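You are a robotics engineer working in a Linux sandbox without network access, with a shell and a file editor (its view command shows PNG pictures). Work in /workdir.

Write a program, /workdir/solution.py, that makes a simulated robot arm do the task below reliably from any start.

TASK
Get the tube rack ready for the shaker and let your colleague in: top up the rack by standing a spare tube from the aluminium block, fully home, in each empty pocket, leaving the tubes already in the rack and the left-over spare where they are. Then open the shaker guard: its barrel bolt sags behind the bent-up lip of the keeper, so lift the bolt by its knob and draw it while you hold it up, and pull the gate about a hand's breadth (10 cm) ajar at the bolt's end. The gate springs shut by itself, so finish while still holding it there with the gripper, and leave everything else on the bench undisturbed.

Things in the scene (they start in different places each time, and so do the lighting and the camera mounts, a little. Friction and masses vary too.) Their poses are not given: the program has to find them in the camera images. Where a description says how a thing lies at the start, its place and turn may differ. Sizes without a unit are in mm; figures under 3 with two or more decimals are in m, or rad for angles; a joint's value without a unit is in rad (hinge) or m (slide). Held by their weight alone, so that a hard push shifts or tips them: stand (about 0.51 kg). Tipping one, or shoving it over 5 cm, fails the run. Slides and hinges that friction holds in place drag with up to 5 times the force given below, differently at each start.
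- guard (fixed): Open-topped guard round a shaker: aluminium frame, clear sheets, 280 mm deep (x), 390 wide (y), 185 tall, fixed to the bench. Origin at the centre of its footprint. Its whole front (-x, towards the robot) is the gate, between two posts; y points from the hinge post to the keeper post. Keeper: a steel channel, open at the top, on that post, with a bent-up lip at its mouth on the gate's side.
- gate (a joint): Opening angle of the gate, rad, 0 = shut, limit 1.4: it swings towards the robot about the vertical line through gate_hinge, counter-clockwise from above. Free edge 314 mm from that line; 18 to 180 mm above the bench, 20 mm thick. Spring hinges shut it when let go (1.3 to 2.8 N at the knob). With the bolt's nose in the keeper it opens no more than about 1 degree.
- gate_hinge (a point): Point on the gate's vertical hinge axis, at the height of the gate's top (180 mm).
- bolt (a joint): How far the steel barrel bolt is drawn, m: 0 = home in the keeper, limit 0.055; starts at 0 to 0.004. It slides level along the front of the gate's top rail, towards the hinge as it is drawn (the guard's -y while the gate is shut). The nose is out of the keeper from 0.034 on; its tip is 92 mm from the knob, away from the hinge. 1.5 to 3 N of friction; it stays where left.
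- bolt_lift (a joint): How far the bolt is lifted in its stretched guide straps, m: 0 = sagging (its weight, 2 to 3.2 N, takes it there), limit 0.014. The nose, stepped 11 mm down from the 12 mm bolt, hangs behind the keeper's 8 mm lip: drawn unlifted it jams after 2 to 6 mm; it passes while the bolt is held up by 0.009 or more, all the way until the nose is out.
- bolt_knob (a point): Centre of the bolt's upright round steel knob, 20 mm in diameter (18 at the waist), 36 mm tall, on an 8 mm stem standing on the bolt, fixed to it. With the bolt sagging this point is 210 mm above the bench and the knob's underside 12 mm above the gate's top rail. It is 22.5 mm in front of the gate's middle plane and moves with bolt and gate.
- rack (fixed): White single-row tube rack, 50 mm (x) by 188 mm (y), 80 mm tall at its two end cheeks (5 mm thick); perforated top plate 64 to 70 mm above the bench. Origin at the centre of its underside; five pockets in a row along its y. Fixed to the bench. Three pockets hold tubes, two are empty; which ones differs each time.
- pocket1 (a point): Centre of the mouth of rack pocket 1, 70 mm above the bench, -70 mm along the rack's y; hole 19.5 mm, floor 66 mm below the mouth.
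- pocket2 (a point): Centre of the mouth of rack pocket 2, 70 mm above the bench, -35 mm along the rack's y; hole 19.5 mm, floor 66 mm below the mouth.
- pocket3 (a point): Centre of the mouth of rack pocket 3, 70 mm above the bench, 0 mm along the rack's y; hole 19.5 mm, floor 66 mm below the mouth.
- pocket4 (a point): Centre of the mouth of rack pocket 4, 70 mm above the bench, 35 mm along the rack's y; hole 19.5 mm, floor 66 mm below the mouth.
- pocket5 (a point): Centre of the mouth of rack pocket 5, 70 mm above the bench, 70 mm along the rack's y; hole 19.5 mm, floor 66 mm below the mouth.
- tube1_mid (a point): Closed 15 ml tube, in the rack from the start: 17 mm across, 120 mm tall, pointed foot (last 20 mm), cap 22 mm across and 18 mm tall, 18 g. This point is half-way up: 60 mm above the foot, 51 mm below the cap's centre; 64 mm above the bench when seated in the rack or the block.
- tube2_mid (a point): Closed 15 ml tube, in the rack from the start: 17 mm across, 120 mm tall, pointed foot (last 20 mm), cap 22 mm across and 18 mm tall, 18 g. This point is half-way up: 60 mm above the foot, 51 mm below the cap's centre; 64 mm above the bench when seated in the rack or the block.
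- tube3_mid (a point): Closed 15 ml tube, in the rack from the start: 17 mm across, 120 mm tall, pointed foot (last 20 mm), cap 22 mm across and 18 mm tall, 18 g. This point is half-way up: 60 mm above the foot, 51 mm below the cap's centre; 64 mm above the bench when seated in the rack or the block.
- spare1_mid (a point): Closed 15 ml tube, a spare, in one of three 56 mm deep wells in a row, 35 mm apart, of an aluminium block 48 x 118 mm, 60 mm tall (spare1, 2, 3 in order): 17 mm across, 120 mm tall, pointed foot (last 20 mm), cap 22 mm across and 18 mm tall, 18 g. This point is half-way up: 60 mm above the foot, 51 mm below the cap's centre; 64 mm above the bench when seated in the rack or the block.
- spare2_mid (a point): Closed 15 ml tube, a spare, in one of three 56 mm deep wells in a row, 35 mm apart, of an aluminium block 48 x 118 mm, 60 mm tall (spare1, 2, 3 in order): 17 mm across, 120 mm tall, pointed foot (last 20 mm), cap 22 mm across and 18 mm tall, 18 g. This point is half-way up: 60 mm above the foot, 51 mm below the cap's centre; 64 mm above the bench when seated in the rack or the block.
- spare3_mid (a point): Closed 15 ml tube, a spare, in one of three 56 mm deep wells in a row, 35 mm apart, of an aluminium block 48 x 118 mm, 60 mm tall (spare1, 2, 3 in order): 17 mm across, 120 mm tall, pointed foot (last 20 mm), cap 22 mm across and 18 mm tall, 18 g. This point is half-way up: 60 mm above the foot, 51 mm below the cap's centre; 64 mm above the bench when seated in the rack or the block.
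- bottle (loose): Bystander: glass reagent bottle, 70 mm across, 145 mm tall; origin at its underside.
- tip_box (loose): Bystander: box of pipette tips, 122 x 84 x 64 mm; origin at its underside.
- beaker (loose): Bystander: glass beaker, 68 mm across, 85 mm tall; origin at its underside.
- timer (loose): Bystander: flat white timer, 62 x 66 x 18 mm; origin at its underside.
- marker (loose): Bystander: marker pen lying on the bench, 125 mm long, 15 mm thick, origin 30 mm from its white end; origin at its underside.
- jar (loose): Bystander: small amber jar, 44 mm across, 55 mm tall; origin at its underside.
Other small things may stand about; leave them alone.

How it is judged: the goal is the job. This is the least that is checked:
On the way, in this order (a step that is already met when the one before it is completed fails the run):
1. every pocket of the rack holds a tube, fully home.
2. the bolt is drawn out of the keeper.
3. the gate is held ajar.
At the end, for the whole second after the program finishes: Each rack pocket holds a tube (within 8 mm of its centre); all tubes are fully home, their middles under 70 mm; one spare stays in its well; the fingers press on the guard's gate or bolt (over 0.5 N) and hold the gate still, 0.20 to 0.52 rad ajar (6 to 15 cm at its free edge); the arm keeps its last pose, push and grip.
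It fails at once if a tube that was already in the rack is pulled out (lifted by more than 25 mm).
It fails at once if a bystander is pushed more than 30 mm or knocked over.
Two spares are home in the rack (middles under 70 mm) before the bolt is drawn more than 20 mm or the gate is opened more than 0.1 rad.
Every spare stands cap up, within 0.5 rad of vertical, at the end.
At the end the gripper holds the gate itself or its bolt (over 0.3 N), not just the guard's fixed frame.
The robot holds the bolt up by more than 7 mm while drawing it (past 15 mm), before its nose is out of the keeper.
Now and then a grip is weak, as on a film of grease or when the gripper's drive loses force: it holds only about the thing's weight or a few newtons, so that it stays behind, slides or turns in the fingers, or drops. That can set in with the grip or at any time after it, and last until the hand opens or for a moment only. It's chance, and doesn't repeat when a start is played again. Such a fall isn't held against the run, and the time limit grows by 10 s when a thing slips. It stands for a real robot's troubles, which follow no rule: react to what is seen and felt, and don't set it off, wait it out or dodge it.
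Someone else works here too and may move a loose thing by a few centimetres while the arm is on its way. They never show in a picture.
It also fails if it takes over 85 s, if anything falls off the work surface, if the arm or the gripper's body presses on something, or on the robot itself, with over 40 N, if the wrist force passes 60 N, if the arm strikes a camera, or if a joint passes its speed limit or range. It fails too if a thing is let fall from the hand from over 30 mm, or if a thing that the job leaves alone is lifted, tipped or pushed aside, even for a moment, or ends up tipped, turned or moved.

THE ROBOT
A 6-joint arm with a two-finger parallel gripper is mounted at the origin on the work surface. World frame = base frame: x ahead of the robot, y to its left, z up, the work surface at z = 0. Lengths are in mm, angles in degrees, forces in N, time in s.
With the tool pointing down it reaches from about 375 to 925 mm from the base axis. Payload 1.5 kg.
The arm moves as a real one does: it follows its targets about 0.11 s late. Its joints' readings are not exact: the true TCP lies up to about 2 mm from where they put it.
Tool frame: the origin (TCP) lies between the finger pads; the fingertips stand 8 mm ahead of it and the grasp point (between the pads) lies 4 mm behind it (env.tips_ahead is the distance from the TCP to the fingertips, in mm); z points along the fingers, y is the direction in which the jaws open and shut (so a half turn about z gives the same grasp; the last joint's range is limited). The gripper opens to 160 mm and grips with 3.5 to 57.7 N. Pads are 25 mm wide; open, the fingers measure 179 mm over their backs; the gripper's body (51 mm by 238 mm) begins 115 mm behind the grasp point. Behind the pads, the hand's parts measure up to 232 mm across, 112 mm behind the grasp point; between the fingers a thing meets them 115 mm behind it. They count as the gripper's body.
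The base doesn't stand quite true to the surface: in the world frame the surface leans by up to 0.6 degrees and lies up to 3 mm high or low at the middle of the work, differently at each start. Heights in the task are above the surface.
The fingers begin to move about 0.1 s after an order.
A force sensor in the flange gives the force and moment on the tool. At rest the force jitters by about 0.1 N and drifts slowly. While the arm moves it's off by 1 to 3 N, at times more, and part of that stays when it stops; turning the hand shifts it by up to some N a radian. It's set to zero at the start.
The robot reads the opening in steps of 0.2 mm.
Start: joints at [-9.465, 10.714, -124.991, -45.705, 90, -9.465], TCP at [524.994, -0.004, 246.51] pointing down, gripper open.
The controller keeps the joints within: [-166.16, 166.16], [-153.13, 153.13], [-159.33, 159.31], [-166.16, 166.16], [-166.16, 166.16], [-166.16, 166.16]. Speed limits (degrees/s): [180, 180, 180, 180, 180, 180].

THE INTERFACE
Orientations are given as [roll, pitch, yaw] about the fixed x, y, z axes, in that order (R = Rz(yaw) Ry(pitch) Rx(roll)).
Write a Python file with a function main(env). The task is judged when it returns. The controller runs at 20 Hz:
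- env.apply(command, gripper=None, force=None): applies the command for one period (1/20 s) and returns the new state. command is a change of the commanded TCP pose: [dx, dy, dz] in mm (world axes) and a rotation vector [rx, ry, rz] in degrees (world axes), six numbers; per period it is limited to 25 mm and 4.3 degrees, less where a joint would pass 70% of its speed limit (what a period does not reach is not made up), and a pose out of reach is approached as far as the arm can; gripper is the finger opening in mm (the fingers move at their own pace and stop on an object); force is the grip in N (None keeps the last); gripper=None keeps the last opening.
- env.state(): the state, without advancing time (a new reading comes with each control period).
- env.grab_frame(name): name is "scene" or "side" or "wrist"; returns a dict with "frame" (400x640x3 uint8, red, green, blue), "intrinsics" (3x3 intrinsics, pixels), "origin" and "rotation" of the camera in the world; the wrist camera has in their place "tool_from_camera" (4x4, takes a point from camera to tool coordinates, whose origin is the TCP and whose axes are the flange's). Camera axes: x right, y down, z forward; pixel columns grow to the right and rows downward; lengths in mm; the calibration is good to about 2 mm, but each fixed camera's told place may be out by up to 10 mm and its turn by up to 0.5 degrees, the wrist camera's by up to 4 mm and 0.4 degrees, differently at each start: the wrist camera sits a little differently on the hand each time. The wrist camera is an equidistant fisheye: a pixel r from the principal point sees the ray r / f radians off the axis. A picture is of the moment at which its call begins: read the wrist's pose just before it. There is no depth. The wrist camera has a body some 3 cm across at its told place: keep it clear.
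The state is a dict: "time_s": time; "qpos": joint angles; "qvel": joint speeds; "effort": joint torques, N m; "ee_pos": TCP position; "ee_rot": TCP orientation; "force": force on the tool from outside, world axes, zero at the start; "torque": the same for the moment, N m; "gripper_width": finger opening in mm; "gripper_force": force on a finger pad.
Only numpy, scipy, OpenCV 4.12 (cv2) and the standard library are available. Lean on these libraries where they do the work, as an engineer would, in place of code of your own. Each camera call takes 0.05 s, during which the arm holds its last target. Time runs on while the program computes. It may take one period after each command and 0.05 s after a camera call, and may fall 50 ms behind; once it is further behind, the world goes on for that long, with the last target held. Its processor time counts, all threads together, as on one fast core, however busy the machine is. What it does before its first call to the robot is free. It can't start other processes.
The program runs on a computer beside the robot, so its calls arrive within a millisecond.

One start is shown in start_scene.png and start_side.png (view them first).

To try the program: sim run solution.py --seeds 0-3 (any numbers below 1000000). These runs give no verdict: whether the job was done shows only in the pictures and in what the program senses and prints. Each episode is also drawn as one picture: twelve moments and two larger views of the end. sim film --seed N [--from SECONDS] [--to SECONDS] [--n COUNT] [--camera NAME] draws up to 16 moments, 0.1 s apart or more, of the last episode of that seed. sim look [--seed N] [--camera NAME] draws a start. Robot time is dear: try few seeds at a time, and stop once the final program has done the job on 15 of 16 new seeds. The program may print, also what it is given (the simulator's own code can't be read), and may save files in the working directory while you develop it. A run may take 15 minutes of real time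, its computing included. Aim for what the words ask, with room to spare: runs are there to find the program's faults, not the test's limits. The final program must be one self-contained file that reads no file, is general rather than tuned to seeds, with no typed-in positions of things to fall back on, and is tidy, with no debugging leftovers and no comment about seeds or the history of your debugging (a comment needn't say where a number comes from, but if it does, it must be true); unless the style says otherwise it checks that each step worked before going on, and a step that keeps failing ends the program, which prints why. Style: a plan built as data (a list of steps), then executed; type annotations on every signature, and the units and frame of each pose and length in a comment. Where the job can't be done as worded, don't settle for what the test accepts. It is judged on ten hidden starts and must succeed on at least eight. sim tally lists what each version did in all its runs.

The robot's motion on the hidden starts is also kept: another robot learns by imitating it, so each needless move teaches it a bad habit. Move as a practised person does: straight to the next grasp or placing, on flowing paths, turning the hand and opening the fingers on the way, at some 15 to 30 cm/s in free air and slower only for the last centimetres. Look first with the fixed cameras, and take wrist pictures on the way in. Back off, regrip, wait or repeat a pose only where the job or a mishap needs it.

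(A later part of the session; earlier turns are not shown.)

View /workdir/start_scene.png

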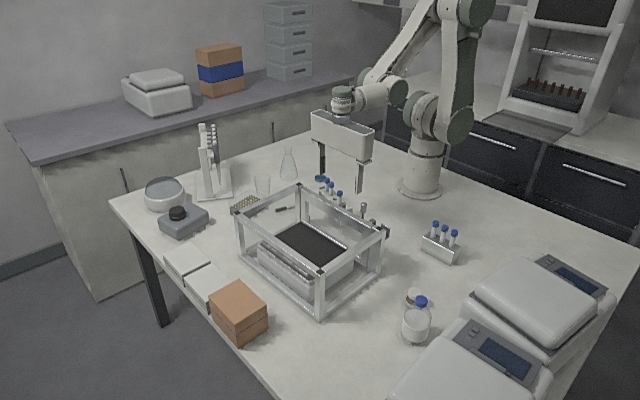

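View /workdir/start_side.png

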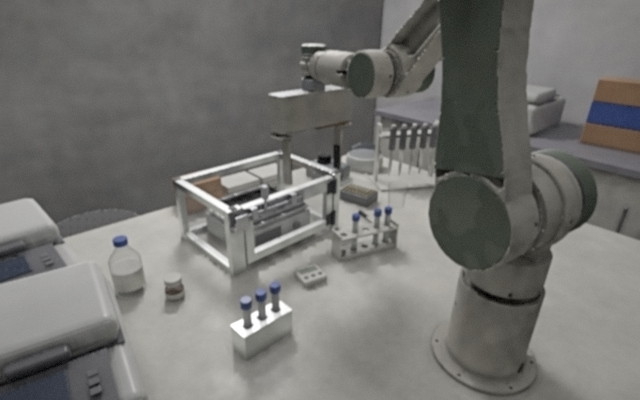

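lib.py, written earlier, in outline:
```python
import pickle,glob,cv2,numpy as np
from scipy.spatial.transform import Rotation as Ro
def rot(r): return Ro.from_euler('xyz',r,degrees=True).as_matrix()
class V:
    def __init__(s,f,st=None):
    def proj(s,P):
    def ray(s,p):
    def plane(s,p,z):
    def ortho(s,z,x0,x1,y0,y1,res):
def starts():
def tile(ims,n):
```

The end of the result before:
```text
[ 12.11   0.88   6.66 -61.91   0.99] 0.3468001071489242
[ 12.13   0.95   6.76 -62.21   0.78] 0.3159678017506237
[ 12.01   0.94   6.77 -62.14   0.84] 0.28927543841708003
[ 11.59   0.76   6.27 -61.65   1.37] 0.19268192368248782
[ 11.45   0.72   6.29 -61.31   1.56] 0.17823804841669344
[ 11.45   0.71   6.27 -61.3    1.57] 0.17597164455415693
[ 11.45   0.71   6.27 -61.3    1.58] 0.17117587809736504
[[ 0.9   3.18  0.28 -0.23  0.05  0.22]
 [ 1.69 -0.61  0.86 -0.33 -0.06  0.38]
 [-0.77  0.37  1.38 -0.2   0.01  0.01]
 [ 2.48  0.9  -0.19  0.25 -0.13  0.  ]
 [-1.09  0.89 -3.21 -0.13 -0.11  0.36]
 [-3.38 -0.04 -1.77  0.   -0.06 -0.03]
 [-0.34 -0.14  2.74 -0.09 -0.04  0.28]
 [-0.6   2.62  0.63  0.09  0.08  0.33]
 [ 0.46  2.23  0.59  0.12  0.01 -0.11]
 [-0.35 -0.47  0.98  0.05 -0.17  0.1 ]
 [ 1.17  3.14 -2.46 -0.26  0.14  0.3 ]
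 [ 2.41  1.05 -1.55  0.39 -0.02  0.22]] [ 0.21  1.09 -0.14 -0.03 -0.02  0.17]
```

```bash
cd /workdir; cat > vis.py <<'E'
from __future__ import annotations

import itertools
from dataclasses import dataclass, field
from functools import cached_property
from typing import Any, Callable, Iterator

import cv2
import numpy as np
from scipy.optimize import least_squares
from scipy.spatial.transform import Rotation

Array = np.ndarray
UP = np.array([0.0, 0.0, 1.0])
PITCH=35.;CAP_R=11.;CAP_TOP=124.;CAP_H=18.;MOUTH_Z=70.;HOLE_R=9.75;TUBE_R=8.5
POST_TOP=185.
POSTS=np.array([[-130.,185,185],[-130,-185,185],[130,185,185],[130,-185,185]])
REACH=(300.,1050.)

def heading(yaw: float) -> Array:
    return np.array([np.cos(np.radians(yaw)), np.sin(np.radians(yaw)), 0.0])

def place(pose: Array, local: Array) -> Array:
    c,s,_=heading(pose[3])
    return np.asarray(local)@np.array([[c,s,0],[-s,c,0],[0,0,1]])+pose[:3]

class View:
    def __init__(self, image, intrinsics, origin, rotation, fisheye=False):
        self.image,self.origin,self.rotation,self.fisheye=image,origin,rotation,fisheye
        self.focal,self.centre=intrinsics[0,0],intrinsics[:2,2]
    def project(self, points):
        c=(points-self.origin)@self.rotation
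        if self.fisheye:
            r=np.maximum(np.hypot(c[...,0],c[...,1]),1e-9);scale=np.arctan2(r,c[...,2])/r
        else: scale=1/np.maximum(c[...,2],1.)
        return c[...,:2]*scale[...,None]*self.focal+self.centre
    def on_level(self,pixels,z):
        q=(pixels-self.centre)/self.focal
        a=np.linalg.norm(q,axis=-1,keepdims=True)
        d=np.concatenate([q*np.sinc(a/np.pi),np.cos(a)] if self.fisheye else [q,np.ones_like(a)],-1)@self.rotation.T
        return self.origin+d*(z-self.origin[2])/d[...,2:]
    @cached_property
    def grey(self):
        return cv2.GaussianBlur(np.log(cv2.cvtColor(self.image,cv2.COLOR_RGB2GRAY).astype(np.float32)+25),(0,0),.8)
    @cached_property
    def blue(self):
        r,g,b=cv2.split(cv2.GaussianBlur(self.image.astype(np.float32),(0,0),.8))
        v=(b-.3*r-.7*g)/(b+25)
        return v-np.median(v[::8,::8])
    def sample(self,channel,points):
        p=self.project(points).astype(np.float32)
        return cv2.remap(channel,p[...,0],p[...,1],cv2.INTER_LINEAR)

def grid(z,step):
    x,y=np.meshgrid(np.arange(200,1100,step),np.arange(-600,600,step),indexing='ij')
    return np.stack([x,y,np.full(x.shape,z)],-1).astype(float)

def shifted(m,offset,step):
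    M=np.array([[1,0,-offset[1]/step],[0,1,-offset[0]/step]],np.float32)
    return cv2.warpAffine(m,M,m.shape[::-1])

def find_rows(views):
    step=5.;G=grid(CAP_TOP-CAP_H/2,step)
    maps=[]
    for v in views:
        m=v.sample(v.blue,G)
        maps.append(np.clip(cv2.GaussianBlur(m,(0,0),.8)-cv2.morphologyEx(m,cv2.MORPH_OPEN,np.ones((7,7))),0,.3))
    yaws=np.arange(0,180,7.5);S=[]
    for yaw in yaws:
        per=[]
        for m in maps:
            p=[shifted(m,heading(yaw+90)*PITCH*k,step) for k in range(-2,3)]
            a=b=c=np.zeros_like(m)
            for q in p:
                c=np.maximum(c,np.minimum(b,q));b=np.maximum(b,np.minimum(a,q));a=np.maximum(a,q)
            per.append(c+.15*(a+b))
        S.append(per)
    return G,yaws,np.array(S),maps

def find_guard(v):
    step=4.;G=grid(POST_TOP,step)
    m=v.sample(v.grey,G)
    spots=np.clip(cv2.GaussianBlur(cv2.morphologyEx(m,cv2.MORPH_BLACKHAT,np.ones((8,8))),(0,0),1.2),0,.45)
    best=[]
    for yaw in np.arange(-60,60.1,1.5):
        s=sum(np.sqrt(shifted(spots,o,step)) for o in place(np.array([0,0,0,yaw]),POSTS))
        i=np.unravel_index(s.argmax(),s.shape);best.append((s[i],G[i][0],G[i][1],yaw))
    best=np.array(sorted(best)[::-1])
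    alt=[b for b in best if np.hypot(*(b[1:3]-best[0,1:3]))>30 or abs(b[3]-best[0,3])>8][0]
    return best[0],alt,spots
E
cat > b.py <<'E'
from lib import *
import vis,time
ims=[];ims2=[]
for i,s in enumerate(starts()):
    W={n:vis.View(v.im,v.K,v.o,v.R,v.fish) for n,v in s.items()}
    t=time.process_time();b,alt,sp=vis.find_guard(W['scene']);print(i,b,alt,time.process_time()-t)
    t=time.process_time();G,yaws,S,maps=vis.find_rows([W['side'],W['scene']]);print(time.process_time()-t)
    ims.append(np.dstack([maps[0],maps[1],maps[1]*0])[::-1,::-1]*800);ims2.append(sp[::-1,::-1]*500)
save('d/o.png',cv2.resize(tile(ims,4).astype(np.uint8),None,fx=2,fy=2));save('d/o2.png',tile(ims2,4).astype(np.uint8))
E
python3 b.py
```

View /workdir/d/o.png

View /workdir/d/o2.png

```text
0 [  2.68 632.   276.    18.  ] [  2.54 744.   172.    25.5 ] 0.153098964
0.13343018900000003
1 [  2.53 744.   148.    -4.5 ] [  2.32 660.   328.    55.5 ] 0.14810701999999987
0.132680197
2 [  2.61 732.   -12.    -1.5 ] [  2.06 540.   124.    30.  ] 0.14928892900000013
0.09788572399999995
3 [  2.51 684.   136.    15.  ] [  2.42 516.    72.   -19.5 ] 0.1498414229999998
0.09709955500000023
4 [  2.45 792.    28.    -4.5 ] [  2.14 644.   116.    -3.  ] 0.14741947
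0.1411467019999999
5 [  2.59 720.    36.   -12.  ] [  2.24 520.    28.    15.  ] 0.1456041029999997
0.08989020299999995
6 [  2.55 760.    40.    -9.  ] [  2.22 756.   264.    40.5 ] 0.14797540600000003
0.090329514
7 [  2.62 732.     4.     7.5 ] [   2.05  544.   -352.     -7.5 ] 0.148080255
0.10221123399999987
8 [  2.2 720.   72.   -7.5] [  2.17 620.   120.   -22.5 ] 0.146668853
0.08880147100000002
9 [  2.61 796.    24.     4.5 ] [   2.27  692.   -132.     55.5 ] 0.14757696300000012
0.08904018899999988
10 [  2.27 800.    12.    -4.5 ] [  2.06 928.   364.    10.5 ] 0.14628414099999976
0.10563462700000015
11 [  2.58 796.   -24.    -3.  ] [   2.32  688.   -240.     60.  ] 0.14834992400000013
0.08927878600000039
```

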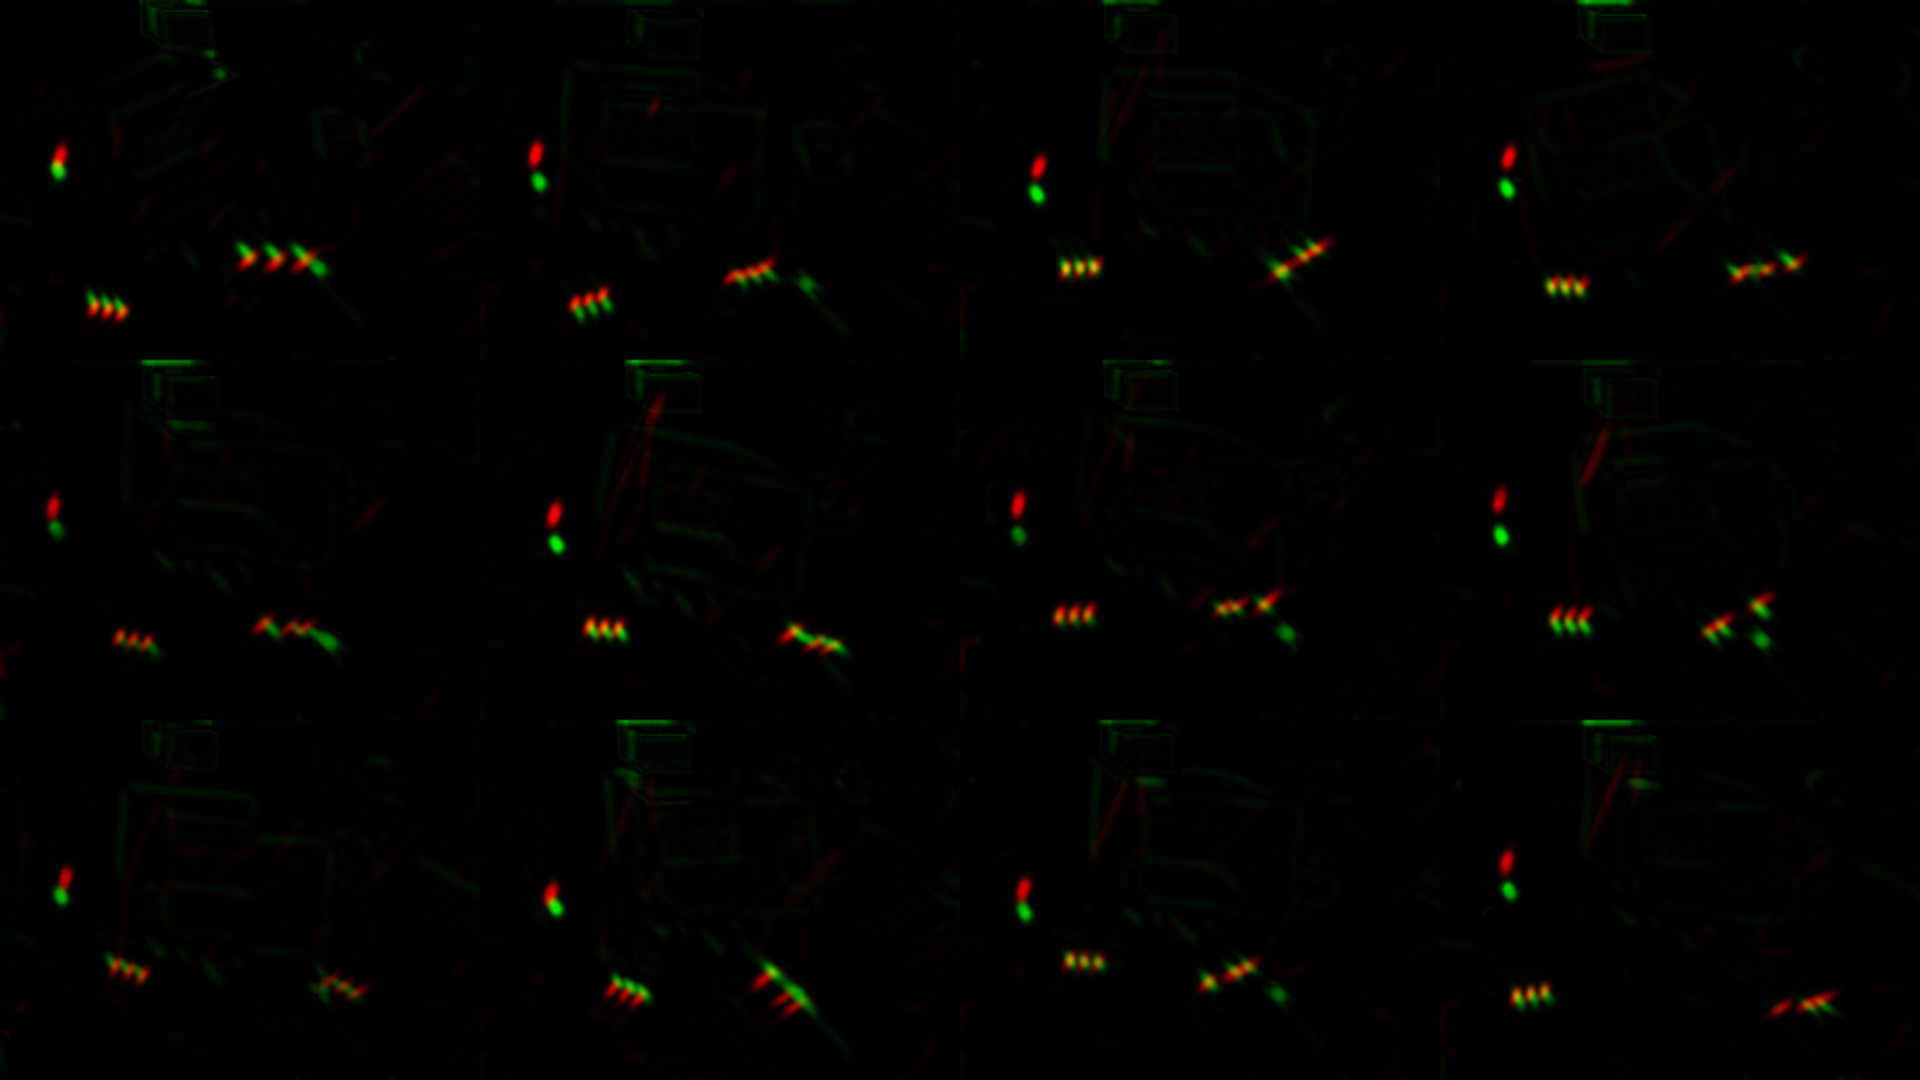

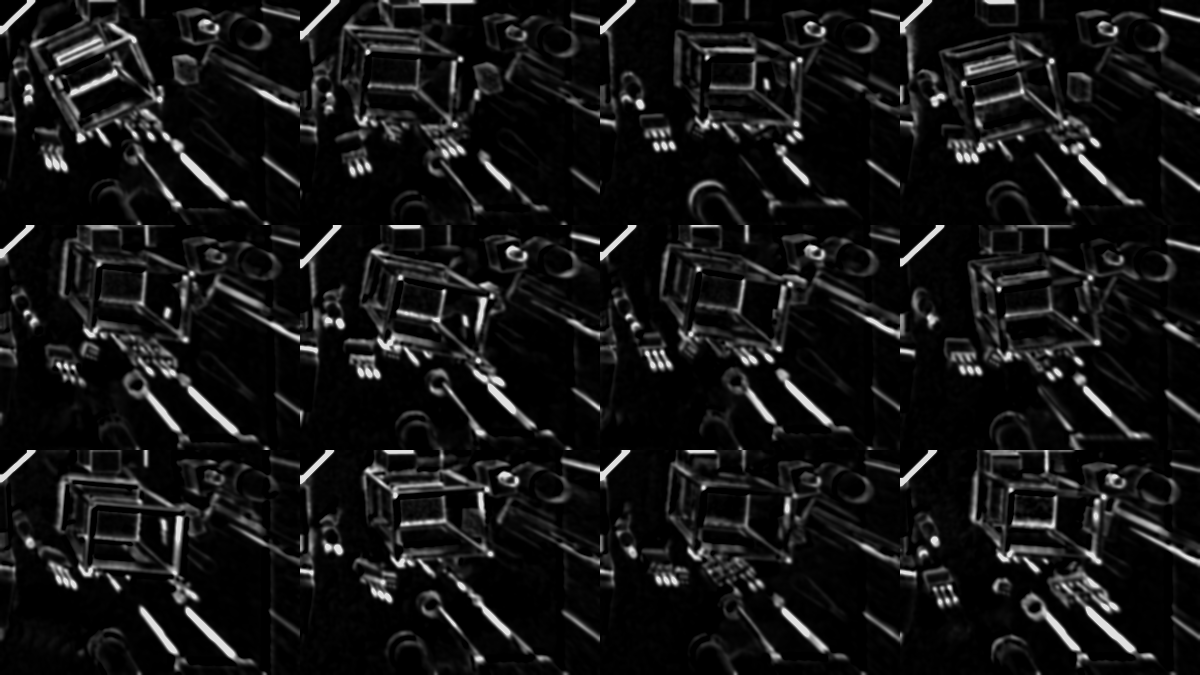

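```bash
cd /workdir; cat > vis.py <<'E'
"""Top up the tube rack from the block, then draw the guard's bolt and hold its gate ajar.

Lengths are in mm, angles in degrees, forces in N and times in s. Points are in the world
(robot base) frame unless a comment says otherwise. A thing's pose is [x, y, z, yaw] of its
origin; a hand pose is [x, y, z, yaw, pitch] of the TCP, pitch 0 pointing straight down.
"""
from __future__ import annotations

import itertools
from dataclasses import dataclass, field
from functools import cached_property
from typing import Any, Callable, Optional, Sequence

import cv2
import numpy as np
from scipy.optimize import least_squares
from scipy.spatial.transform import Rotation

Array = np.ndarray
UP = np.array([0.0, 0.0, 1.0])

# Tubes, rack and block: mm; heights are above the bench, with the tube seated.
PITCH = 35.0
CAP_RADIUS, CAP_HEIGHT, CAP_TOP = 11.0, 18.0, 124.0
CAP_MID = CAP_TOP - CAP_HEIGHT / 2
TUBE_RADIUS, TUBE_LENGTH = 8.5, 120.0
HOLE_RADIUS, MOUTH = 9.75, 70.0
RACK_SIZE, BLOCK_SIZE = (50.0, 188.0, 70.0), (48.0, 118.0, 60.0)

# Guard: mm, guard frame. The posts carry dark square end caps.
POSTS = np.array([[-130.0, 185, 185], [-130, -185, 185], [130, 185, 185], [130, -185, 185]])
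POST_CAP, RAIL = 18.0, 20.0
KNOB = np.array([-152.5, 92.0, 228.0])  # centre of the knob's top, bolt home and sagging
KNOB_RADIUS, KNOB_HEIGHT = 10.0, 36.0
HINGE = np.array([-146.0, -163.0, 180.0])

# Dark face of a finger pad: mm, tool frame; y is counted outwards from half the opening.
PAD_HALF_WIDTH, PAD_TIP, PAD_ROOT, PAD_FACE, PAD_BACK = 11.45, 6.3, -61.3, 0.7, 2.3


class Mishap(Exception):
    """A step did not work; the message says why."""


# ---------------------------------------------------------------- geometry

def heading(yaw: float) -> Array:
    """Level unit vector at `yaw` degrees from world x."""
    return np.array([np.cos(np.radians(yaw)), np.sin(np.radians(yaw)), 0.0])


def bearing(vector: Array) -> float:
    """Degrees from world x to the level part of `vector`."""
    return float(np.degrees(np.arctan2(vector[1], vector[0])))


def level_distance(a: Array, b: Array) -> float:
    """Distance in mm between two points or poses, seen from above."""
    return float(np.hypot(a[0] - b[0], a[1] - b[1]))


def place(pose: Array, local: Array) -> Array:
    """World points of `local` (mm, in the frame of a thing at `pose`)."""
    return local @ np.array([heading(pose[3]), heading(pose[3] + 90), UP]) + pose[:3]


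def rpy_matrix(rpy: Sequence[float]) -> Array:
    return Rotation.from_euler("xyz", rpy, degrees=True).as_matrix()


# An outline is a 2 x N x 3 array: points on an edge, and the same points a little further along it.

def segments(pairs: Sequence[Sequence[Array]], spacing: float) -> Array:
    """Outline of straight edges, each a pair of end points, sampled every `spacing` mm."""
    parts = []
    for a, b in np.asarray(pairs, float):
        count = max(2, round(np.linalg.norm(b - a) / spacing))
        points = a + np.outer((np.arange(count) + 0.5) / count, b - a)
        parts.append([points, points + 0.01 * (b - a)])
    return np.concatenate(parts, axis=1)


def rectangle(size_x: float, size_y: float, z: float, spacing: float) -> Array:
    """Outline of a level rectangle round the z axis of a thing's frame."""
    corners = np.array([[1, 1, 2], [-1, 1, 2], [-1, -1, 2], [1, -1, 2]]) * [size_x, size_y, z] / 2
    return segments(list(zip(corners, np.roll(corners, -1, axis=0))), spacing)


def circle(centre: Array, radius: float) -> Array:
    """Outline of a level circle."""
    angle = np.linspace(0, 2 * np.pi, 36, endpoint=False) + np.array([[0.0], [0.01]])
    return centre + radius * np.stack([np.cos(angle), np.sin(angle), 0 * angle], axis=-1)


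def silhouette(top: Array, radius: float, height: float, eye: Array) -> Array:
    """Outline of an upright cylinder seen from `eye`, above it: far top rim and near bottom rim."""
    rim = circle(top, radius)
    rim[:, (rim[0] - top) @ (eye - top) > radius ** 2, 2] -= height
    return rim


# ---------------------------------------------------------------- pictures

@dataclass
class Match:
    """Where a thing's outline was found in one picture."""
    eye: Array    # camera centre
    point: Array  # a point on the line of sight to the thing, at the height where it was sought
    score: float  # 0 (no such edge) to 1 (clear all round)

    def at_height(self, z: float) -> Array:
        return self.eye + (self.point - self.eye) * (z - self.eye[2]) / (self.point[2] - self.eye[2])


@dataclass
class Hand:
    """The gripper at the moment of a wrist picture."""
    tcp: Array
    axes: Array
    opening: float

    def hides(self, points: Array, eye: Array) -> Array:
        """Which of `points` lie behind the fingers or the gripper's body, seen from `eye`."""
        inner = self.opening / 2
        boxes = np.array([[[-14, inner - 1, -120], [14, inner + 9, 9]],  # mm, tool frame
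                          [[-14, -inner - 9, -120], [14, 1 - inner, 9]],
                          [[-30, -122, -160], [30, 122, -112]]])
        start = (eye - self.tcp) @ self.axes
        cuts = (boxes[:, :, None] - start) / ((points - eye) @ self.axes + 1e-9)
        enter, leave = cuts.min(axis=1).max(axis=-1), cuts.max(axis=1).min(axis=-1)
        return ((enter < leave) & (enter < 1) & (leave > 0)).any(axis=0)


@dataclass
class View:
    """One picture and the camera's pose at that moment; `hand` is given for the wrist fisheye."""
    image: Array
    intrinsics: Array
    eye: Array
    axes: Array
    hand: Optional[Hand] = None

    def project(self, points: Array) -> Array:
        """Pixels of world points."""
        local = (points - self.eye) @ self.axes
        if self.hand:
            radius = np.maximum(np.hypot(local[..., 0], local[..., 1]), 1e-9)
            scale = np.arctan2(radius, local[..., 2]) / radius
        else:
            scale = 1 / np.maximum(local[..., 2], 1.0)
        return local[..., :2] * scale[..., None] * self.intrinsics[0, 0] + self.intrinsics[:2, 2]

    def on_level(self, pixel: Array, z: float) -> Array:
        """World point at height `z` that is seen at `pixel`."""
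        offset = (pixel - self.intrinsics[:2, 2]) / self.intrinsics[0, 0]
        angle = np.linalg.norm(offset)
        ray = self.axes @ (np.r_[offset * np.sinc(angle / np.pi), np.cos(angle)] if self.hand
                           else np.r_[offset, 1.0])
        return self.eye + ray * (z - self.eye[2]) / ray[2]

    @cached_property
    def grey(self) -> Array:
        """Log brightness, so that contrast does not depend on the lighting."""
        grey = cv2.cvtColor(self.image, cv2.COLOR_RGB2GRAY).astype(np.float32)
        return cv2.log(cv2.GaussianBlur(grey, (0, 0), 0.8) + 25)

    @cached_property
    def blue(self) -> Array:
        """Blueness above the picture's own tint: about 0.3 to 0.5 on a cap."""
        red, green, blue = cv2.split(cv2.GaussianBlur(self.image.astype(np.float32), (0, 0), 0.8))
        excess = (blue - 0.3 * red - 0.7 * green) / (blue + 25)
        return excess - np.median(excess[::8, ::8])

    def rectified(self, channel: Array, grid: Array) -> Array:
        """`channel` sampled at a grid of world points."""
        pixels = self.project(grid).astype(np.float32)
        return cv2.remap(channel, pixels, None, cv2.INTER_LINEAR, borderMode=cv2.BORDER_REPLICATE)

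    def sees(self, points: Array, tubes: Sequence[Array] = ()) -> Array:
        """Which points are in the picture, behind neither the hand nor upright `tubes` (cap tops)."""
        pixels = self.project(points)
        clear = ((pixels > 3) & (pixels < np.array(self.image.shape[1::-1]) - 4)).all(axis=1)
        if self.hand:
            clear &= ~self.hand.hides(points, self.eye)
        sight = self.eye - points
        for top in tubes:
            nearest = ((top - points) * sight)[:, :2].sum(1) / (sight[:, :2] ** 2).sum(1)
            lowest = np.maximum(top[2] - TUBE_LENGTH - points[:, 2], 0) / sight[:, 2]
            along = np.clip(nearest, lowest, (top[2] - points[:, 2]) / sight[:, 2])
            miss = np.linalg.norm((points + along[:, None] * sight - top)[:, :2], axis=1)
            clear &= miss > CAP_RADIUS + 0.5
        return clear

    def find_outline(self, channel: Array, outline: Array, reach: int, polarity: int,
                     contrast: float) -> tuple[Array, float]:
        """Pixel shift (up to `reach`) that best lays `outline` on edges, and its score.

        `polarity` is +1 where the outside is brighter, -1 where darker and 0 for either;
        `contrast` is the slope per pixel at which an edge counts as half clear.
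        """
        points, ahead = self.project(outline)
        normals = (ahead - points)[:, ::-1] * [1, -1]
        normals /= np.linalg.norm(normals, axis=1, keepdims=True) + 1e-12
        normals *= np.sign(((points - points.mean(0)) * normals).sum(1, keepdims=True))
        size = 2 * reach + 1
        patches = np.array([cv2.getRectSubPix(channel, (size + 2, size + 2), tuple(p)) for p in points])
        gx = (patches[:, 1:-1, 2:] - patches[:, 1:-1, :-2]) / 2
        gy = (patches[:, 2:, 1:-1] - patches[:, :-2, 1:-1]) / 2
        nx, ny = normals.T.astype(np.float32)[:, :, None, None]
        across, along = gx * nx + gy * ny, np.abs(gy * nx - gx * ny)
        across = across * polarity if polarity else np.abs(across)
        scores = ((across - 0.5 * along) / (np.abs(across) + along + contrast)).mean(axis=0)
        row, col = np.array(np.unravel_index(scores[1:-1, 1:-1].argmax(), (size - 2, size - 2))) + 1
        shift = np.array([col, row], float) - reach
        for axis, (a, b, c) in enumerate((scores[row, col - 1:col + 2], scores[row - 1:row + 2, col])):
            shift[axis] += np.clip((a - c) / min(2 * (a + c - 2 * b), -1e-9), -0.5, 0.5)
        return shift, float(scores[row, col])

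    def locate(self, channel: Array, outline: Array, centre: Array, reach: float, polarity: int,
               contrast: float, tubes: Sequence[Array] = (), share: float = 0.7) -> Optional[Match]:
        """Seek the thing with `outline` within `reach` mm of `centre`; None if under `share` of it shows."""
        clear = self.sees(outline[0], tubes)
        if clear.mean() < share:
            return None
        pixels = int(reach * self.intrinsics[0, 0] / np.linalg.norm(centre - self.eye)) + 2
        shift, score = self.find_outline(channel, outline[:, clear], pixels, polarity, contrast)
        return Match(self.eye, self.on_level(self.project(centre) + shift, centre[2]), score)

    def cap(self, top: Array, reach: float, share: float = 0.6) -> Optional[Match]:
        """Top of an upright blue cap within `reach` mm of `top`."""
        outline = silhouette(top, CAP_RADIUS, CAP_HEIGHT, self.eye)
        match = self.locate(self.blue, outline, top, reach, -1, 0.04, share=share)
        return match if match and match.score > 0.4 else None

    def caps(self, centre: Array, radius: float) -> list[Match]:
        """Tops of all upright caps within `radius` mm of `centre`, at about its height."""
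        scale = self.intrinsics[0, 0] / np.linalg.norm(centre - self.eye)
        depth = cv2.distanceTransform((self.blue > 0.13).astype(np.uint8), cv2.DIST_L2, 5)
        span = int(CAP_RADIUS * scale) | 1
        cores = (depth > 0.4 * CAP_RADIUS * scale) & (depth >= cv2.dilate(depth, np.ones((span, span))))
        found: list[Match] = []
        for pixel in cv2.connectedComponentsWithStats(cores.astype(np.uint8))[3][1:]:
            guess = self.on_level(pixel, centre[2] - CAP_HEIGHT / 2) + UP * CAP_HEIGHT / 2
            match = self.cap(guess, 7) if level_distance(guess, centre) < radius else None
            if match and all(level_distance(match.point, m.point) > 15 for m in found):
                found.append(match)
        return found


def fixed_view(frame: dict[str, Any]) -> View:
    return View(frame["frame"], frame["intrinsics"], np.asarray(frame["origin"]), rpy_matrix(frame["rotation"]))


def calibrate_mount(frame: dict[str, Any], opening: float) -> Array:
    """The wrist camera's 4 x 4 pose in the tool frame, corrected so that the open pads appear where they are."""
    told = np.array(frame["tool_from_camera"])
    pads = []
    for side in (-1, 1):
        face, back = side * (opening / 2 + PAD_FACE), side * (opening / 2 + PAD_BACK)
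        x, tip, root = PAD_HALF_WIDTH, PAD_TIP, PAD_ROOT
        pads.append(segments([[[-x, face, tip], [x, face, tip]], [[-x, face, tip], [-x, face, root]],
                              [[x, back, tip], [x, back, root]], [[-x, back, root], [x, back, root]]], 3))
    centres = np.array([pad[0].mean(axis=0) for pad in pads])
    view = View(frame["frame"], frame["intrinsics"], told[:3, 3], told[:3, :3], Hand(0 * UP, np.eye(3), opening))

    def remount(error: Array) -> View:
        """`error`: shift of the camera (mm, tool frame) and its turn about tool z (degrees)."""
        view.eye, view.axes = told[:3, 3] + error[:3], rpy_matrix([0, 0, error[3]]) @ told[:3, :3]
        return view

    error = np.zeros(4)
    for reach in (13, 3):
        shifts, scores = zip(*(remount(error).find_outline(view.grey, pad, reach, 1, 0.15) for pad in pads))
        if min(scores) < 0.15:
            raise Mishap("the wrist camera does not see the finger pads")
        seen = view.project(centres) + shifts
        error = least_squares(lambda e: np.r_[(remount(e).project(centres) - seen).ravel(), 0.5 * e[3]], error).x
    remount(error)
    return np.block([[view.axes, view.eye[:, None]], [told[3]]])


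# ---------------------------------------------------------------- first look, fixed cameras

def bench_grid(z: float, step: float) -> Array:
    """Level grid of points at height `z` over everything ahead of the robot within its reach."""
    x, y = np.meshgrid(np.arange(200, 1100, step), np.arange(-600, 600, step), indexing="ij")
    return np.stack([x, y, np.full(x.shape, z)], axis=-1)


def shifted(chart: Array, cells: Array) -> Array:
    """`chart` read at an offset of `cells` (rows, columns) from each cell."""
    warp = np.array([[1, 0, -cells[1]], [0, 1, -cells[0]]], np.float32)
    return cv2.warpAffine(chart, warp, chart.shape[::-1], flags=cv2.INTER_NEAREST)


def find_guard(view: View) -> Array:
    """Rough pose of the guard, from its four top rails and the dark caps of its posts."""
    step = 5.0
    grid = bench_grid(POSTS[0, 2], step)
    chart = view.rectified(view.grey, grid)
    spots = cv2.GaussianBlur(cv2.morphologyEx(chart, cv2.MORPH_BLACKHAT, np.ones((7, 7))), (0, 0), 1)
    spots /= spots + 0.2
    gx, gy = np.gradient(chart)
    best = (0.0, np.zeros(4))
    for yaw in np.arange(-60, 61, 2.0):
        c, s, _ = heading(yaw).astype(np.float32)
        slopes = np.abs(c * gx + s * gy), np.abs(c * gy - s * gx)
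        level = (slopes[0] - slopes[1]) / (slopes[0] + slopes[1] + 0.04)
        pose = np.array([0, 0, 0, yaw])
        score = sum(shifted(spots, post / step) for post in place(pose, POSTS)) / len(POSTS)
        for grow in (RAIL, -RAIL):
            rails = rectangle(2 * POSTS[2, 0] + grow, 2 * POSTS[2, 1] + grow, 0, 65)
            for point, ahead in zip(*rails):
                sign = 1 if point[0] == ahead[0] else -1
                score += shifted(level, place(pose, point) / step) * (sign * 0.7 / rails.shape[1])
        cell = np.unravel_index(score.argmax(), score.shape)
        if score[cell] > best[0]:
            best = (score[cell], np.r_[grid[cell][:2], 0, yaw])
    if best[0] < 0.6:
        raise Mishap("the guard is not in sight")
    print(best[0])
    return best[1]


def find_rows(views: Sequence[View]) -> list[Array]:
    """Rough poses (y along the row, origin midway between the end caps) of the two rows of three caps."""
    step = 6.0
    grid = bench_grid(CAP_MID, step)
    charts = []
    for view in views:
        chart = view.rectified(view.blue, grid)
        charts.append(np.clip(cv2.morphologyEx(chart, cv2.MORPH_TOPHAT, np.ones((6, 6))), 0, 0.3))
    patterns = [(0, 1, 2), (0, 1, 3), (0, 2, 3), (0, 1, 4), (0, 2, 4), (0, 3, 4)]
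    slack = cv2.getStructuringElement(cv2.MORPH_ELLIPSE, (5, 5))  # the cameras disagree a little
    best, poses = np.zeros(grid.shape[:2], np.float32), np.zeros(grid.shape[:2] + (2,))
    for yaw in np.arange(-90, 90, 7.5):
        cells = heading(yaw + 90) * PITCH / step
        slots = [{k: shifted(chart, cells * k / 2) for k in range(-9, 10) if abs(k) < 5} for chart in charts]
        for pattern in patterns:
            rows = []
            for slot in slots:
                a, b, c = (slot[2 * k - pattern[2]] for k in pattern)
                between = sum(slot[2 * k - pattern[2] + (1 if k < pattern[2] else -1)] for k in pattern)
                rows.append(cv2.dilate(cv2.min(cv2.min(a, b), c) + 0.3 * (a + b + c) - 0.1 * between, slack))
            score = cv2.GaussianBlur(cv2.min(*rows) + 0.3 * (rows[0] + rows[1]), (3, 3), 0)
            better = score > best
            best[better], poses[better] = score[better], (yaw, pattern[2])
    found = []
    for _ in range(2):
        cell = np.unravel_index(best.argmax(), best.shape)
        print(best[cell])
        if best[cell] < 0.1:
            raise Mishap("two rows of three tubes are not in sight")
        found.append(np.r_[grid[cell][:2], 0, poses[cell]])
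        best[np.linalg.norm(grid - grid[cell], axis=-1) < 170] = 0
    print('next',best.max())
    return found


def box_score(views: Sequence[View], pose: Array, size: Sequence[float]) -> float:
    """How well the outline of a box of `size` (mm) at `pose` shows in the pictures."""
    total = 0.0
    for view in views:
        foot = place(pose, rectangle(size[0], size[1], 0, 8))
        outwards = np.cross(foot[1] - foot[0], UP)
        facing = (outwards * (view.eye - foot[0])).sum(axis=1) > 0
        outline = np.concatenate([foot + UP * size[2], foot[:, facing]], axis=1)
        total += view.find_outline(view.grey, outline, 9, 0, 0.03)[1]
    return total
E
cat > b.py <<'E'
from lib import *
import vis,time
from vis import *
for i,f in enumerate(sorted(glob.glob('d/start_*.pkl'))):
    d=pickle.load(open(f,'rb'));W=[fixed_view(d[n]) for n in('scene','side')]
    t=time.process_time();g=find_guard(W[0]);t1=time.process_time()
    rows=find_rows(W);t2=time.process_time()
    M=calibrate_mount(d['wrist'],160.);t3=time.process_time()
    print(i,g,M[:3,3]-d['wrist']['tool_from_camera'][:3,3],'%.2f %.2f %.2f'%(t1-t,t2-t1,t3-t2))
    for r in rows:
        print('   ',r,'block %.2f'%box_score(W,r,BLOCK_SIZE),'rack',np.array([box_score(W,np.r_[place(r,np.array([0,k*PITCH,0])),r[3]],RACK_SIZE) for k in np.arange(-(4-r[4])/2,(4-r[4])/2+.1)]))
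E
python3 b.py
```

```text
1.180274
0.73004115
0.6592076
next 0.17347747
0 [745. 175.   0.  24.] [0.77 4.26 0.69] 0.32 0.16 0.02
    [332.  330.    0.   -7.5   2. ] block 0.88 rack [0.53 0.47 0.5 ]
    [458. -96.   0.   0.   4.] block 0.65 rack [0.69]
1.2091347
0.67167854
0.53495264
next 0.14679235
1 [745. 150.   0.  -4.] [1.32 1.06 1.6 ] 0.29 0.16 0.02
    [338. 324.   0.  15.   2.] block 0.79 rack [0.62 0.52 0.5 ]
    [416.  -84.    0.    7.5   2. ] block 0.68 rack [0.68 0.63 0.58]
1.1492615
0.81964576
0.59200716
next 0.15315989
2 [730. -10.   0.  -2.] [-0.99  1.56  1.82] 0.29 0.15 0.01
    [428. 294.   0.   0.   2.] block 0.96 rack [0.56 0.53 0.55]
    [ 452. -252.    0.   30.    3.] block 0.75 rack [0.75 0.73]
1.0627592
0.76559275
0.5860346
next 0.1580165
3 [680. 140.   0.  14.] [ 2.2   0.35 -1.1 ] 0.29 0.16 0.02
    [380. 282.   0.   0.   2.] block 0.85 rack [0.65 0.6  0.5 ]
    [ 428.  -216.     0.     7.5    4. ] block 0.66 rack [0.59]
1.1505401
0.4073958
0.4000555
next 0.101281464
4 [795.  30.   0.  -6.] [-1.59  1.47 -3.09] 0.29 0.16 0.02
    [ 428.  -126.     0.    -7.5    3. ] block 0.67 rack [0.63 0.65]
    [392.  264.    0.   -7.5   2. ] block 0.80 rack [0.58 0.53 0.51]
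1.3400222
0.8213254
0.60660017
next 0.15723996
5 [725.  40.   0. -10.] [-3.47 -0.14 -1.44] 0.28 0.16 0.02
    [422. 288.   0.   0.   2.] block 0.96 rack [0.68 0.58 0.59]
    [ 398.  -240.     0.   -22.5    3. ] block 0.69 rack [0.66 0.67]
1.1870259
0.52821124
0.5166056
next 0.10639966
6 [765.  40.   0.  -8.] [-0.46  0.21  3.21] 0.29 0.15 0.02
    [458. 312.   0.   0.   2.] block 0.81 rack [0.57 0.58 0.59]
    [ 482.  -114.     0.     7.5    3. ] block 0.60 rack [0.61 0.6 ]
1.299285
0.718639
0.5578406
next 0.14325045
7 [735.   5.   0.   8.] [-0.47  2.56  0.85] 0.29 0.15 0.02
    [446. 276.   0.   0.   2.] block 0.84 rack [0.57 0.5  0.46]
    [ 452. -138.    0.   30.    4.] block 0.68 rack [0.65]
1.3137516
0.46863908
0.22233634
next 0.119770795
8 [730.  50.   0.  -4.] [0.34 1.75 0.65] 0.29 0.16 0.02
    [476. 282.   0. -15.   2.] block 0.71 rack [0.49 0.54 0.48]
    [ 428. -264.    0.  -30.    2.] block 0.64 rack [0.59 0.7  0.74]
1.1715097
0.6878817
0.5831497
next 0.15875512
9 [800.  25.   0.   4.] [-0.85 -0.54  0.99] 0.28 0.15 0.01
    [422.  222.    0.  -22.5   2. ] block 0.99 rack [0.66 0.57 0.56]
    [ 428. -162.    0.  -45.    3.] block 0.62 rack [0.68 0.68]
1.1279111
0.60860646
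0.5664476
next 0.13443142
10 [805.  15.   0.  -4.] [ 1.34  4.25 -1.59] 0.29 0.16 0.02
    [488. 288.   0.   0.   2.] block 0.75 rack [0.54 0.48 0.47]
    [464.  -66.    0.   22.5   3. ] block 0.71 rack [0.67 0.68]
1.2876446
0.70624864
0.26356894
next 0.14591682
11 [795. -20.   0.  -4.] [ 2.26 -0.24 -1.68] 0.30 0.16 0.02
    [410.  372.    0.    7.5   2. ] block 0.86 rack [0.54 0.51 0.54]
    [ 380.  -306.     0.     7.5    3. ] block 0.73 rack [0.58 0.57]
```

```bash
cd /workdir; sed -i '/^ *print(/d; s/for k in range(-9, 10) if abs(k) < 5/for k in range(-4, 5)/' vis.py; cat > b.py <<'E'
from lib import *
import vis,time
from vis import *
log,fr=pickle.load(open('d/ex1.pkl','rb'))
M=calibrate_mount(fr[0][1],160.)
def wv(s,f):
    R=rpy_matrix(s['ee_rot']);return View(f['frame'],f['intrinsics'],s['ee_pos']+R@M[:3,3],R@M[:3,:3],Hand(s['ee_pos'],R,s['gripper_width']))
Vs=[wv(*x) for x in fr]
g=np.array([680,140,0,14.])
obs={k:[] for k in range(4)};caps=[]
for k,v in enumerate(Vs):
    t=time.process_time();out=[]
    for j in range(4):
        m=v.locate(v.grey,place(g,rectangle(18,18,0,3)+POSTS[j]),place(g,POSTS[j]),25,1,.06)
        if m: out.append((j,m.point[:2].round(1),round(m.score,2)));obs[j].append(m)
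    c=v.caps(np.array([400,0,124.]),400);caps+=c
    print(k,out,[(m.point[:2].round(1).tolist(),round(m.score,2)) for m in c],round(time.process_time()-t,3))
def tri(ms,p):
    r=least_squares(lambda p:np.concatenate([(m.at_height(p[2])-p)[:2] for m in ms]),p,loss='cauchy');return r.x,np.median(abs(r.fun)),len(ms)
P=[tri([m for m in obs[j] if m.score>.35],place(g,POSTS[j])) for j in range(4)];print(P)
for p in [[371,242,124],[372,278,124],[372,314,124],[405,-166,124],[417,-234,124],[430,-302,124]]:
    print(tri([m for m in caps if level_distance(m.point,p)<15],np.array(p,float)))
yaw=bearing(P[0][0]-P[1][0])-90;g=np.r_[0,0,0,yaw];g[:3]=(P[0][0]+P[1][0])/2-place(g,POSTS[:2]).mean(0);print(g)
ims=[]
for ks,z,y0 in (((5,6,7,9,12,27),228,92),((0,3,4,16,17,23),180,-163)):
  for k in ks:
    X,Y=np.meshgrid(np.arange(-100,-200,-1/3),np.arange(y0+50,y0-50,-1/3),indexing='ij')
    im=Vs[k].rectified(Vs[k].image,place(g,np.stack([X,Y,X*0+z],-1)));im=np.clip(im*1.5,0,255).astype(np.uint8)
    im[::30,::3]=(255,0,0);im[::3,::30]=(255,0,0);ims.append(im)
save('d/o.png',tile(ims,6))
E
python3 b.py | sed 's/array//g'
```

View /workdir/d/o.png

```text
0 [(0, ([512.6, 264.7]), 0.54), (1, ([598.9, -87.3]), 0.62), (2, ([769.5, 339.2]), 0.47)] [([431.9, -302.7], 0.53)] 0.064
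1 [(0, ([512.6, 264.8]), 0.56), (1, ([598.7, -87. ]), 0.59), (2, ([768.9, 340. ]), 0.48)] [([432.0, -302.4], 0.52)] 0.042
2 [(0, ([512. , 264.8]), 0.54), (1, ([598.4, -86.9]), 0.63), (2, ([769.8, 339.2]), 0.47)] [([431.8, -301.8], 0.52), ([418.6, -234.0], 0.51), ([404.4, -166.3], 0.51)] 0.036
3 [(1, ([598.1, -86.6]), 0.63)] [([430.5, -301.5], 0.51), ([418.0, -233.1], 0.51), ([404.6, -165.4], 0.52), ([354.8, -252.6], 0.4)] 0.035
4 [] [([429.3, -300.6], 0.52), ([416.4, -233.0], 0.51), ([403.6, -164.9], 0.5), ([344.1, -237.8], 0.4)] 0.029
5 [] [] 0.025
6 [(0, ([514.5, 263.5]), 0.61), (2, ([770.4, 333.6]), 0.43)] [([369.7, 241.8], 0.5)] 0.027
7 [(0, ([515. , 262.9]), 0.61)] [([370.1, 240.6], 0.56), ([371.6, 277.0], 0.48)] 0.028
8 [(0, ([515.3, 262.5]), 0.59)] [([370.1, 239.9], 0.57), ([371.9, 275.6], 0.54), ([373.5, 310.7], 0.42)] 0.047
9 [(0, ([515.4, 262.6]), 0.61)] [([370.2, 239.8], 0.58), ([371.9, 275.5], 0.54), ([373.9, 310.9], 0.43)] 0.036
10 [(0, ([515.6, 262.6]), 0.49)] [([370.3, 239.5], 0.57), ([372.3, 275.7], 0.47)] 0.028
11 [(0, ([515.1, 262.4]), 0.57)] [([369.9, 239.9], 0.6), ([371.8, 275.5], 0.55), ([373.9, 310.4], 0.5)] 0.03
12 [(0, ([515.1, 262.2]), 0.57)] [([369.9, 239.7], 0.59), ([371.7, 275.8], 0.56), ([374.0, 310.2], 0.49)] 0.031
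13 [(0, ([515.4, 261.7]), 0.58)] [([370.0, 240.1], 0.57), ([372.0, 275.3], 0.53), ([374.2, 310.3], 0.47)] 0.031
14 [] [([370.5, 240.5], 0.51), ([372.5, 275.2], 0.46)] 0.029
15 [(1, ([598.8, -87.4]), 0.59)] [] 0.026
16 [(1, ([599.7, -87.8]), 0.63)] [([404.6, -168.2], 0.55)] 0.028
17 [(1, ([599.7, -87.7]), 0.62), (3, ([856.6, -28.3]), 0.45)] [([418.0, -237.0], 0.55), ([404.9, -168.0], 0.55)] 0.037
18 [(1, ([599.9, -86.8]), 0.61), (3, ([857.3, -27. ]), 0.48)] [([418.0, -236.6], 0.53), ([404.9, -167.4], 0.59)] 0.034
19 [(1, ([599.8, -86.7]), 0.61)] [([418.0, -236.3], 0.55), ([404.9, -167.4], 0.58)] 0.033
20 [(1, ([600. , -86.6]), 0.59)] [([417.9, -236.2], 0.53), ([405.1, -167.5], 0.57)] 0.032
21 [(1, ([599.8, -86.6]), 0.62), (3, ([856.1, -26.7]), 0.51)] [([418.2, -236.1], 0.54), ([405.1, -167.1], 0.57)] 0.033
22 [(1, ([599.8, -86.3]), 0.62), (3, ([856.4, -26. ]), 0.54)] [([418.6, -235.7], 0.55), ([405.1, -167.1], 0.56)] 0.033
23 [(1, ([599.8, -86.1]), 0.62), (3, ([855.1, -26.7]), 0.57)] [([405.4, -166.4], 0.54)] 0.031
24 [(1, ([599.7, -85.6]), 0.63), (3, ([854. , -26.7]), 0.58)] [([405.5, -165.6], 0.53)] 0.029
25 [(1, ([599.4, -85.7]), 0.64), (3, ([853.3, -27. ]), 0.57)] [] 0.029
26 [(1, ([598.3, -86.1]), 0.47), (3, ([852.9, -27.4]), 0.58)] [] 0.027
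27 [(3, ([852.5, -28. ]), 0.58)] [([370.4, 242.7], 0.45)] 0.031
28 [(3, ([852.5, -27.9]), 0.58)] [([369.5, 243.4], 0.47)] 0.03
[(([513.47, 261.85, 187.66]), np.float64(0.13711759111959054), 11), (([598.88, -86.64, 186.11]), np.float64(0.3079254395660982), 16), (([768.43, 337.4 , 186.33]), np.float64(0.30866958368346786), 4), (([848.85, -27.05, 189.4 ]), np.float64(0.6247048496831731), 10)]
(([370.26, 239.92, 126.1 ]), np.float64(0.2974001812696656), 11)
(([371.95, 275.84, 122.97]), np.float64(0.12916292693799392), 8)
(([373.89, 309.49, 127.06]), np.float64(0.15907900746645964), 5)
(([ 404.75, -167.38,  121.82]), np.float64(0.2657485653494831), 12)
(([ 417.92, -237.46,  119.71]), np.float64(0.3863516596187253), 9)
(([ 426.99, -310.5 ,  115.14]), np.float64(0.3004731953076316), 5)
[682.44 118.55   1.88  13.77]
```

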